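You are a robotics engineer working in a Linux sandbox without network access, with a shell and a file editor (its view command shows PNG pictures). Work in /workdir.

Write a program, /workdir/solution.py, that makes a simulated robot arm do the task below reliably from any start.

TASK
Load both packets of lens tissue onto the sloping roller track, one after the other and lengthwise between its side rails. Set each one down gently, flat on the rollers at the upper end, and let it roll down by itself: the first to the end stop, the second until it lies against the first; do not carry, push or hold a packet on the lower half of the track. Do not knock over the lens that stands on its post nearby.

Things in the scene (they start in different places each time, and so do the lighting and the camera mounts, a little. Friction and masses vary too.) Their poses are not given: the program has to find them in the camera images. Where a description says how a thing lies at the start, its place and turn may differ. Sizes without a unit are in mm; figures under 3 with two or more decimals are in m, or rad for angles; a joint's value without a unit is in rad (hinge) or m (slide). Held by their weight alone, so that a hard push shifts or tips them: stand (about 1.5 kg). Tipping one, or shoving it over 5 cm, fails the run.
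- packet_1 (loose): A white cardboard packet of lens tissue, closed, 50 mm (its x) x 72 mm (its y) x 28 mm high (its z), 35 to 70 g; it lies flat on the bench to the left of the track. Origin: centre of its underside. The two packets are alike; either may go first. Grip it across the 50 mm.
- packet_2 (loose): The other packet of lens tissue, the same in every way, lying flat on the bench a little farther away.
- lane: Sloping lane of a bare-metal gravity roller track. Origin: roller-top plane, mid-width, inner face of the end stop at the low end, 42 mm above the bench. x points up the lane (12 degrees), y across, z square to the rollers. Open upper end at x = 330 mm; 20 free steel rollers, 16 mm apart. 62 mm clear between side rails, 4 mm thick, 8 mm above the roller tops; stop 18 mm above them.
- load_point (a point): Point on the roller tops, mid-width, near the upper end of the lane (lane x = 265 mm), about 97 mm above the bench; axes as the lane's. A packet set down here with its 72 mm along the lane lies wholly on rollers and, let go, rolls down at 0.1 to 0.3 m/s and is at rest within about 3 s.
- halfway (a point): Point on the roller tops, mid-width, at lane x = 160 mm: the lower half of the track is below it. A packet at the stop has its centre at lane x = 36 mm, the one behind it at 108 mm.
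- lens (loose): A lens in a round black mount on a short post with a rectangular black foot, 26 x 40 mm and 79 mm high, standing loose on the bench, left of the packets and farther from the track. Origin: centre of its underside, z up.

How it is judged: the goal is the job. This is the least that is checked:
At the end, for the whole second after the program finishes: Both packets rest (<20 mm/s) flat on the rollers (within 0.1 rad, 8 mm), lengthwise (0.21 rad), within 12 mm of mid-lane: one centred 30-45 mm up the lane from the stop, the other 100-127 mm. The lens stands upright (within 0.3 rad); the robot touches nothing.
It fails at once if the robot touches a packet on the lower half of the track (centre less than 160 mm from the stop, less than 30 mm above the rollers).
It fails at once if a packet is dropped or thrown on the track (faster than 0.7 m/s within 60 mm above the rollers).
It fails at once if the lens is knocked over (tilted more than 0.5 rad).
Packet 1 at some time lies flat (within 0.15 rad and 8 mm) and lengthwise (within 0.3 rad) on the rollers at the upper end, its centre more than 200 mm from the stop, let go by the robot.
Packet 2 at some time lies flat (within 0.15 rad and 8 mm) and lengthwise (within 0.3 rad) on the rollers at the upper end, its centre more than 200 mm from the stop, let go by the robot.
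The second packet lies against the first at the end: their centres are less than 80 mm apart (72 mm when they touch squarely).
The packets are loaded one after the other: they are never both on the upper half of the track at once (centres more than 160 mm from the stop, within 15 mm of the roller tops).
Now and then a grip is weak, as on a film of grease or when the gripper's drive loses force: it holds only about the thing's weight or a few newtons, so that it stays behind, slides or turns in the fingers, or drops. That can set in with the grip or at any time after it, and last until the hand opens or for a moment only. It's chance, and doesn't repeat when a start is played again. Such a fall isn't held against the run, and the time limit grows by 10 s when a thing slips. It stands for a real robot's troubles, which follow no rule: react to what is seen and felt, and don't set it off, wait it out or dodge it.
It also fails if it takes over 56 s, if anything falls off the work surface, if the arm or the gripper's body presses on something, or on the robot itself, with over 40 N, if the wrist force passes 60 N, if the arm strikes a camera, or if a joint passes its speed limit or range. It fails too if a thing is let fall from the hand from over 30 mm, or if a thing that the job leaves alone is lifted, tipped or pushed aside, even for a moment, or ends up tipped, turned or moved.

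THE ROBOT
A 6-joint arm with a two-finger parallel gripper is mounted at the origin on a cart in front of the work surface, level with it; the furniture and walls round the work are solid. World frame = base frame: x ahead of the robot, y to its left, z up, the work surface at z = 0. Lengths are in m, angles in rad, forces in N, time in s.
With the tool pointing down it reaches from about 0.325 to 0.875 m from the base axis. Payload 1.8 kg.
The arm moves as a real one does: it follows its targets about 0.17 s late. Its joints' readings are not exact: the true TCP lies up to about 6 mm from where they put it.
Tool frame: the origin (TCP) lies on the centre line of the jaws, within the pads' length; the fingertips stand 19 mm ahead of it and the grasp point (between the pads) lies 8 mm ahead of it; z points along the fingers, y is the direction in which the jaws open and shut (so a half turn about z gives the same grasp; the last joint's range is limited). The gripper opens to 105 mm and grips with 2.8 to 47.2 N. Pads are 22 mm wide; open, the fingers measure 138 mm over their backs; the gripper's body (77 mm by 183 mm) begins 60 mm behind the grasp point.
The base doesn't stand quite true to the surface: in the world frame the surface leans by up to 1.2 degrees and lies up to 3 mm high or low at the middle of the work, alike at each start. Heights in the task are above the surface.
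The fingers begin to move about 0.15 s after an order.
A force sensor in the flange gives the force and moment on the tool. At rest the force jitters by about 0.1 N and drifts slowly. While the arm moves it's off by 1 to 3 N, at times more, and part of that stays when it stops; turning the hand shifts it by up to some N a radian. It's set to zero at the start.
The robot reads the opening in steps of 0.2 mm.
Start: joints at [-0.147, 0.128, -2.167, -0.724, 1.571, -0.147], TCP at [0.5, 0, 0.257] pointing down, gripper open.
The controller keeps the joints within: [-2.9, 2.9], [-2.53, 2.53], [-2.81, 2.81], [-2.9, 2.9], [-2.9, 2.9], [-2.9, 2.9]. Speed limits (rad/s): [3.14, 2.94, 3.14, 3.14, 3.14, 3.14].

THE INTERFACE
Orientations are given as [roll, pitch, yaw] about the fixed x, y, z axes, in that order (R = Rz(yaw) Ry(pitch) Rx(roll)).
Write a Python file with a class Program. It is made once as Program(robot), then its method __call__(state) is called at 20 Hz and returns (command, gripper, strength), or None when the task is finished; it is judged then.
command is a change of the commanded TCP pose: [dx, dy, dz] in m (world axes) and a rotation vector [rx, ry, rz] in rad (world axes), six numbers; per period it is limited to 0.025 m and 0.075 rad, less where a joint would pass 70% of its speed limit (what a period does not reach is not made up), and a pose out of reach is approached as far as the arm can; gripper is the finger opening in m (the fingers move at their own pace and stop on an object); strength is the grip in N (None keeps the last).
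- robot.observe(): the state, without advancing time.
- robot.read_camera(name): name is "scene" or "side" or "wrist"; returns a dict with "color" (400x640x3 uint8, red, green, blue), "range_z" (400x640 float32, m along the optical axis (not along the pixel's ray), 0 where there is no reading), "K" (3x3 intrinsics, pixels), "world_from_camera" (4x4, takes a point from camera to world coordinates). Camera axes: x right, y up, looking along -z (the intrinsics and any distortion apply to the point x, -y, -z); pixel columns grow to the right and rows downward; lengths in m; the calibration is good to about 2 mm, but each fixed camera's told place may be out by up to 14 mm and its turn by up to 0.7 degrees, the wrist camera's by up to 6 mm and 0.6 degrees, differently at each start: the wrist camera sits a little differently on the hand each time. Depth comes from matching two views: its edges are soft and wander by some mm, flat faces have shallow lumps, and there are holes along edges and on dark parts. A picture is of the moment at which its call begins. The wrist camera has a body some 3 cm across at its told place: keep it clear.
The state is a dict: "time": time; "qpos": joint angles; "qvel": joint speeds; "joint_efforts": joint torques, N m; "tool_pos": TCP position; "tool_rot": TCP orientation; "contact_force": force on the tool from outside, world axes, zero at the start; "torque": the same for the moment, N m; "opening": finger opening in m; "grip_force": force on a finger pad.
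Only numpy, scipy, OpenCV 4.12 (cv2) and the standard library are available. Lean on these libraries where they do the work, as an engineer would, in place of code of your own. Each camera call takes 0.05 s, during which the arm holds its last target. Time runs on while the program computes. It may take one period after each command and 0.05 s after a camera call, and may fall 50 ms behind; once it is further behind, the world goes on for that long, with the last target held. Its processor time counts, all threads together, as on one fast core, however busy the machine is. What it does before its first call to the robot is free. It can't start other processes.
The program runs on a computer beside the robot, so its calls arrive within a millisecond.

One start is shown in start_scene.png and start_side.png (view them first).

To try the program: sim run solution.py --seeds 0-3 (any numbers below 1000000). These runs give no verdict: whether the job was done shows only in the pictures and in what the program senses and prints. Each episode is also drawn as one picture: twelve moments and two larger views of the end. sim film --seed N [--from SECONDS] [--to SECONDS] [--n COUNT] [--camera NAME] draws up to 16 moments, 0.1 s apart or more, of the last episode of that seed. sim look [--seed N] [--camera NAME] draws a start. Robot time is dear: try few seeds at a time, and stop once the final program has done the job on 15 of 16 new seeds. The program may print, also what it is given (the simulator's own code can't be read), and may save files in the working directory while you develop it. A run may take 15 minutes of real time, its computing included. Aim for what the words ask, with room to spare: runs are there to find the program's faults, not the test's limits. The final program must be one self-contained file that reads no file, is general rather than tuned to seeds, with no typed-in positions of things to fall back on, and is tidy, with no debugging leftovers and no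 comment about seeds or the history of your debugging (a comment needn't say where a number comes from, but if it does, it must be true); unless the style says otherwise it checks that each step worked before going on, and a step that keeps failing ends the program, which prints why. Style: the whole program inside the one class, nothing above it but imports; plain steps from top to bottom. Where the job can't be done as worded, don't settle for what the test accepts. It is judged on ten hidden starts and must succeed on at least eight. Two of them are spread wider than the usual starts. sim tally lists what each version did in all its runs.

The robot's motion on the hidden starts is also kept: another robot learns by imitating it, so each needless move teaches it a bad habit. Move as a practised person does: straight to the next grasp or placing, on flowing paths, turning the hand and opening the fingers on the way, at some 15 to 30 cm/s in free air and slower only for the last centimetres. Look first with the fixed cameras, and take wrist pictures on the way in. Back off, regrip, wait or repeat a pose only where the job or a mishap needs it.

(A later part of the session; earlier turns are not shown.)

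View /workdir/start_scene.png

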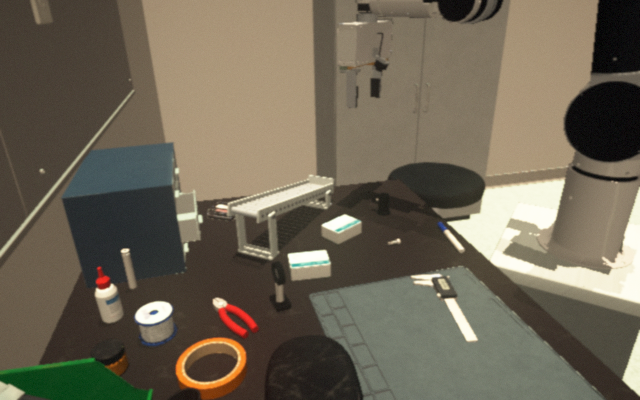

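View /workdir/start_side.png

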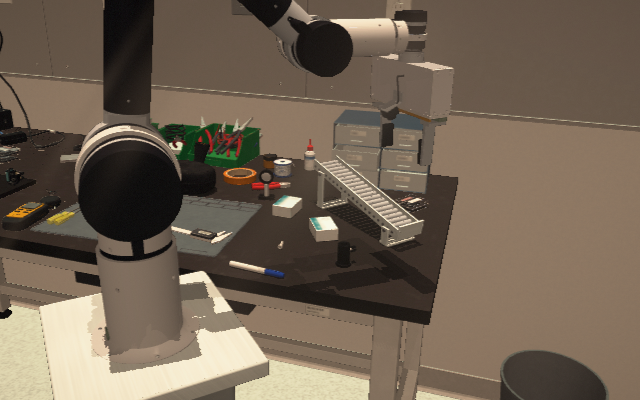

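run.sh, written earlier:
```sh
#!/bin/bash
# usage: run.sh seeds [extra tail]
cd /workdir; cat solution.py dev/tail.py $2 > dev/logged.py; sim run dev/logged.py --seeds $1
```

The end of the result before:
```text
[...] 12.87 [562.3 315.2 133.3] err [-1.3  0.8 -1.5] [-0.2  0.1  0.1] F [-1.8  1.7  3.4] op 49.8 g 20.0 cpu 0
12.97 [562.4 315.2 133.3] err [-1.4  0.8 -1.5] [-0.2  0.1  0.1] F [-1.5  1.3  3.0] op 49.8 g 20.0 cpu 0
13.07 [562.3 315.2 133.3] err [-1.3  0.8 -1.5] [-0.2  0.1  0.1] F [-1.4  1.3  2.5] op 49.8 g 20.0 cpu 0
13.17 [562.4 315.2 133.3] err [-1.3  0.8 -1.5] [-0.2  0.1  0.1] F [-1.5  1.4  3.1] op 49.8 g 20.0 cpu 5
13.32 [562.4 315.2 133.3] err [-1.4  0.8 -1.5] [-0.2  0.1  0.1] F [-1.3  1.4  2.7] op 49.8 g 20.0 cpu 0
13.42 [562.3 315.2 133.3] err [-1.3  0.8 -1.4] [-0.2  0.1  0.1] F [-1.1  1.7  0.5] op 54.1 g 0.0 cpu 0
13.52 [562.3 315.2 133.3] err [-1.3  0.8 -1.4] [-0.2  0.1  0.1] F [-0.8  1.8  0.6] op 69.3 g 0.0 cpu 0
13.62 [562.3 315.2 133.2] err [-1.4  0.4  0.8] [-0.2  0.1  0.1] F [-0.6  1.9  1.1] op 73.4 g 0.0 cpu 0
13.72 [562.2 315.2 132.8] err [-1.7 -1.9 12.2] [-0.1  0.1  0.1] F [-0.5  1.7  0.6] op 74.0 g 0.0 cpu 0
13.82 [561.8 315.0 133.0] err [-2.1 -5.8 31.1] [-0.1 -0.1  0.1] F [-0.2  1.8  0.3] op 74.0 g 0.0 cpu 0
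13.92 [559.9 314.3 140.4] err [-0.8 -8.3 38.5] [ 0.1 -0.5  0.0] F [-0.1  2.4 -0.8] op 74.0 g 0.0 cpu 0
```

```bash
cd /workdir; cat > dev/probe_body.py <<'E'

Logged = Program
class Program(Logged):
    def job(s):
        s.survey()
        p = s.packets[1]
        yield from s.pick(p)
        yield from s.load()
        L = s.lane; hd = np.arctan2(L[1,0], L[0,0]); first = True
        for name, x, y, yaw, z0, z1 in (('end 11mm', .295, .115, 0, .07, .023), ('end 28mm', .295, .098, 0, .07, .023), ('front 30', .25, .066, -np.pi/2, .075, .012)):
            q = (L @ [x, y, 0, 1])[:3]; b = s.bench @ [q[0], q[1], 1]
            R = Rotation.from_euler('xyz', [np.pi, 0, hd + yaw]).as_matrix()
            s.goal = s.pose([q[0], q[1], b + z0], R)
            yield from s.glide(leave=(0.015, 0.07) if first else (0.05, 0.02), arrive=(0.06, 0.05) if first else (0.05,0.02), turn=(.3,.7))
            first = False
            yield from s.wait(0.3)
            f0 = s.state['contact_force'][2]
            while s.state['contact_force'][2] - f0 < 2.5 and s.target[2,3] - b > z1:
                yield s.order(s.pose([0,0,-0.001]) @ s.target)
            T = s.tool()
            rail = np.array([(np.linalg.inv(T) @ L @ [xx, .035, .008, 1])[:3] for xx in np.arange(.2,.331,.01)]) * 1000
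            print(name, 'force', s.state['contact_force'][2] - f0, 'tcp h', (T[2,3]-b)*1000, '\n', rail.round(1).tolist())
E
dev/run.sh 2-2 dev/probe_body.py
```

```text
seed 2: ran (20.34 s, 0.06 s of it while the program computed)
  peaks (forces smoothed over 0.04 s; joint_speed as a share of its limit): {'wrist_N': 60.19, 'joint_speed': 0.46}
  printed:
    log 1
    end 11mm force 4.260945053004389 tcp h 46.102364614778914 
     [[-93.5, 80.6, -45.2], [-83.7, 80.6, -47.3], [-74.0, 80.6, -49.4], [-64.2, 80.6, -51.6], [-54.4, 80.6, -53.7], [-44.6, 80.6, -55.8], [-34.9, 80.6, -57.9], [-25.1, 80.6, -60.0], [-15.3, 80.6, -62.1], [-5.5, 80.6, -64.2], [4.2, 80.6, -66.3], [14.0, 80.6, -68.4], [23.8, 80.6, -70.5], [33.6, 80.6, -72.6]]
    end 28mm force 4.825383483188254 tcp h 56.348632038234484 
     [[-94.8, 62.2, -34.9], [-85.0, 62.2, -37.0], [-75.2, 62.2, -39.1], [-65.5, 62.2, -41.2], [-55.7, 62.2, -43.2], [-45.9, 62.3, -45.3], [-36.1, 62.3, -47.4], [-26.3, 62.3, -49.5], [-16.6, 62.3, -51.6], [-6.8, 62.3, -53.6], [3.0, 62.3, -55.7], [12.8, 62.3, -57.8], [22.6, 62.3, -59.9], [32.3, 62.3, -62.0]]
    front 30 force 25.506364190808696 tcp h 17.477564240356106 
     [[30.5, 50.7, -73.4], [30.5, 41.0, -75.5], [30.5, 31.2, -77.6], [30.5, 21.4, -79.7], [30.6, 11.6, -81.8], [30.6, 1.9, -83.9], [30.6, -7.9, -86.0], [30.6, -17.7, -88.1], [30.6, -27.5, -90.2], [30.6, -37.2, -92.3], [30.7, -47.0, -94.4], [30.7, -56.8, -96.5], [30.7, -66.6, -98.6], [30.7, -76.3, -100.7]]
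seed 2 drawn, picture: /workdir/pics/film_10_2.png
1 run
```

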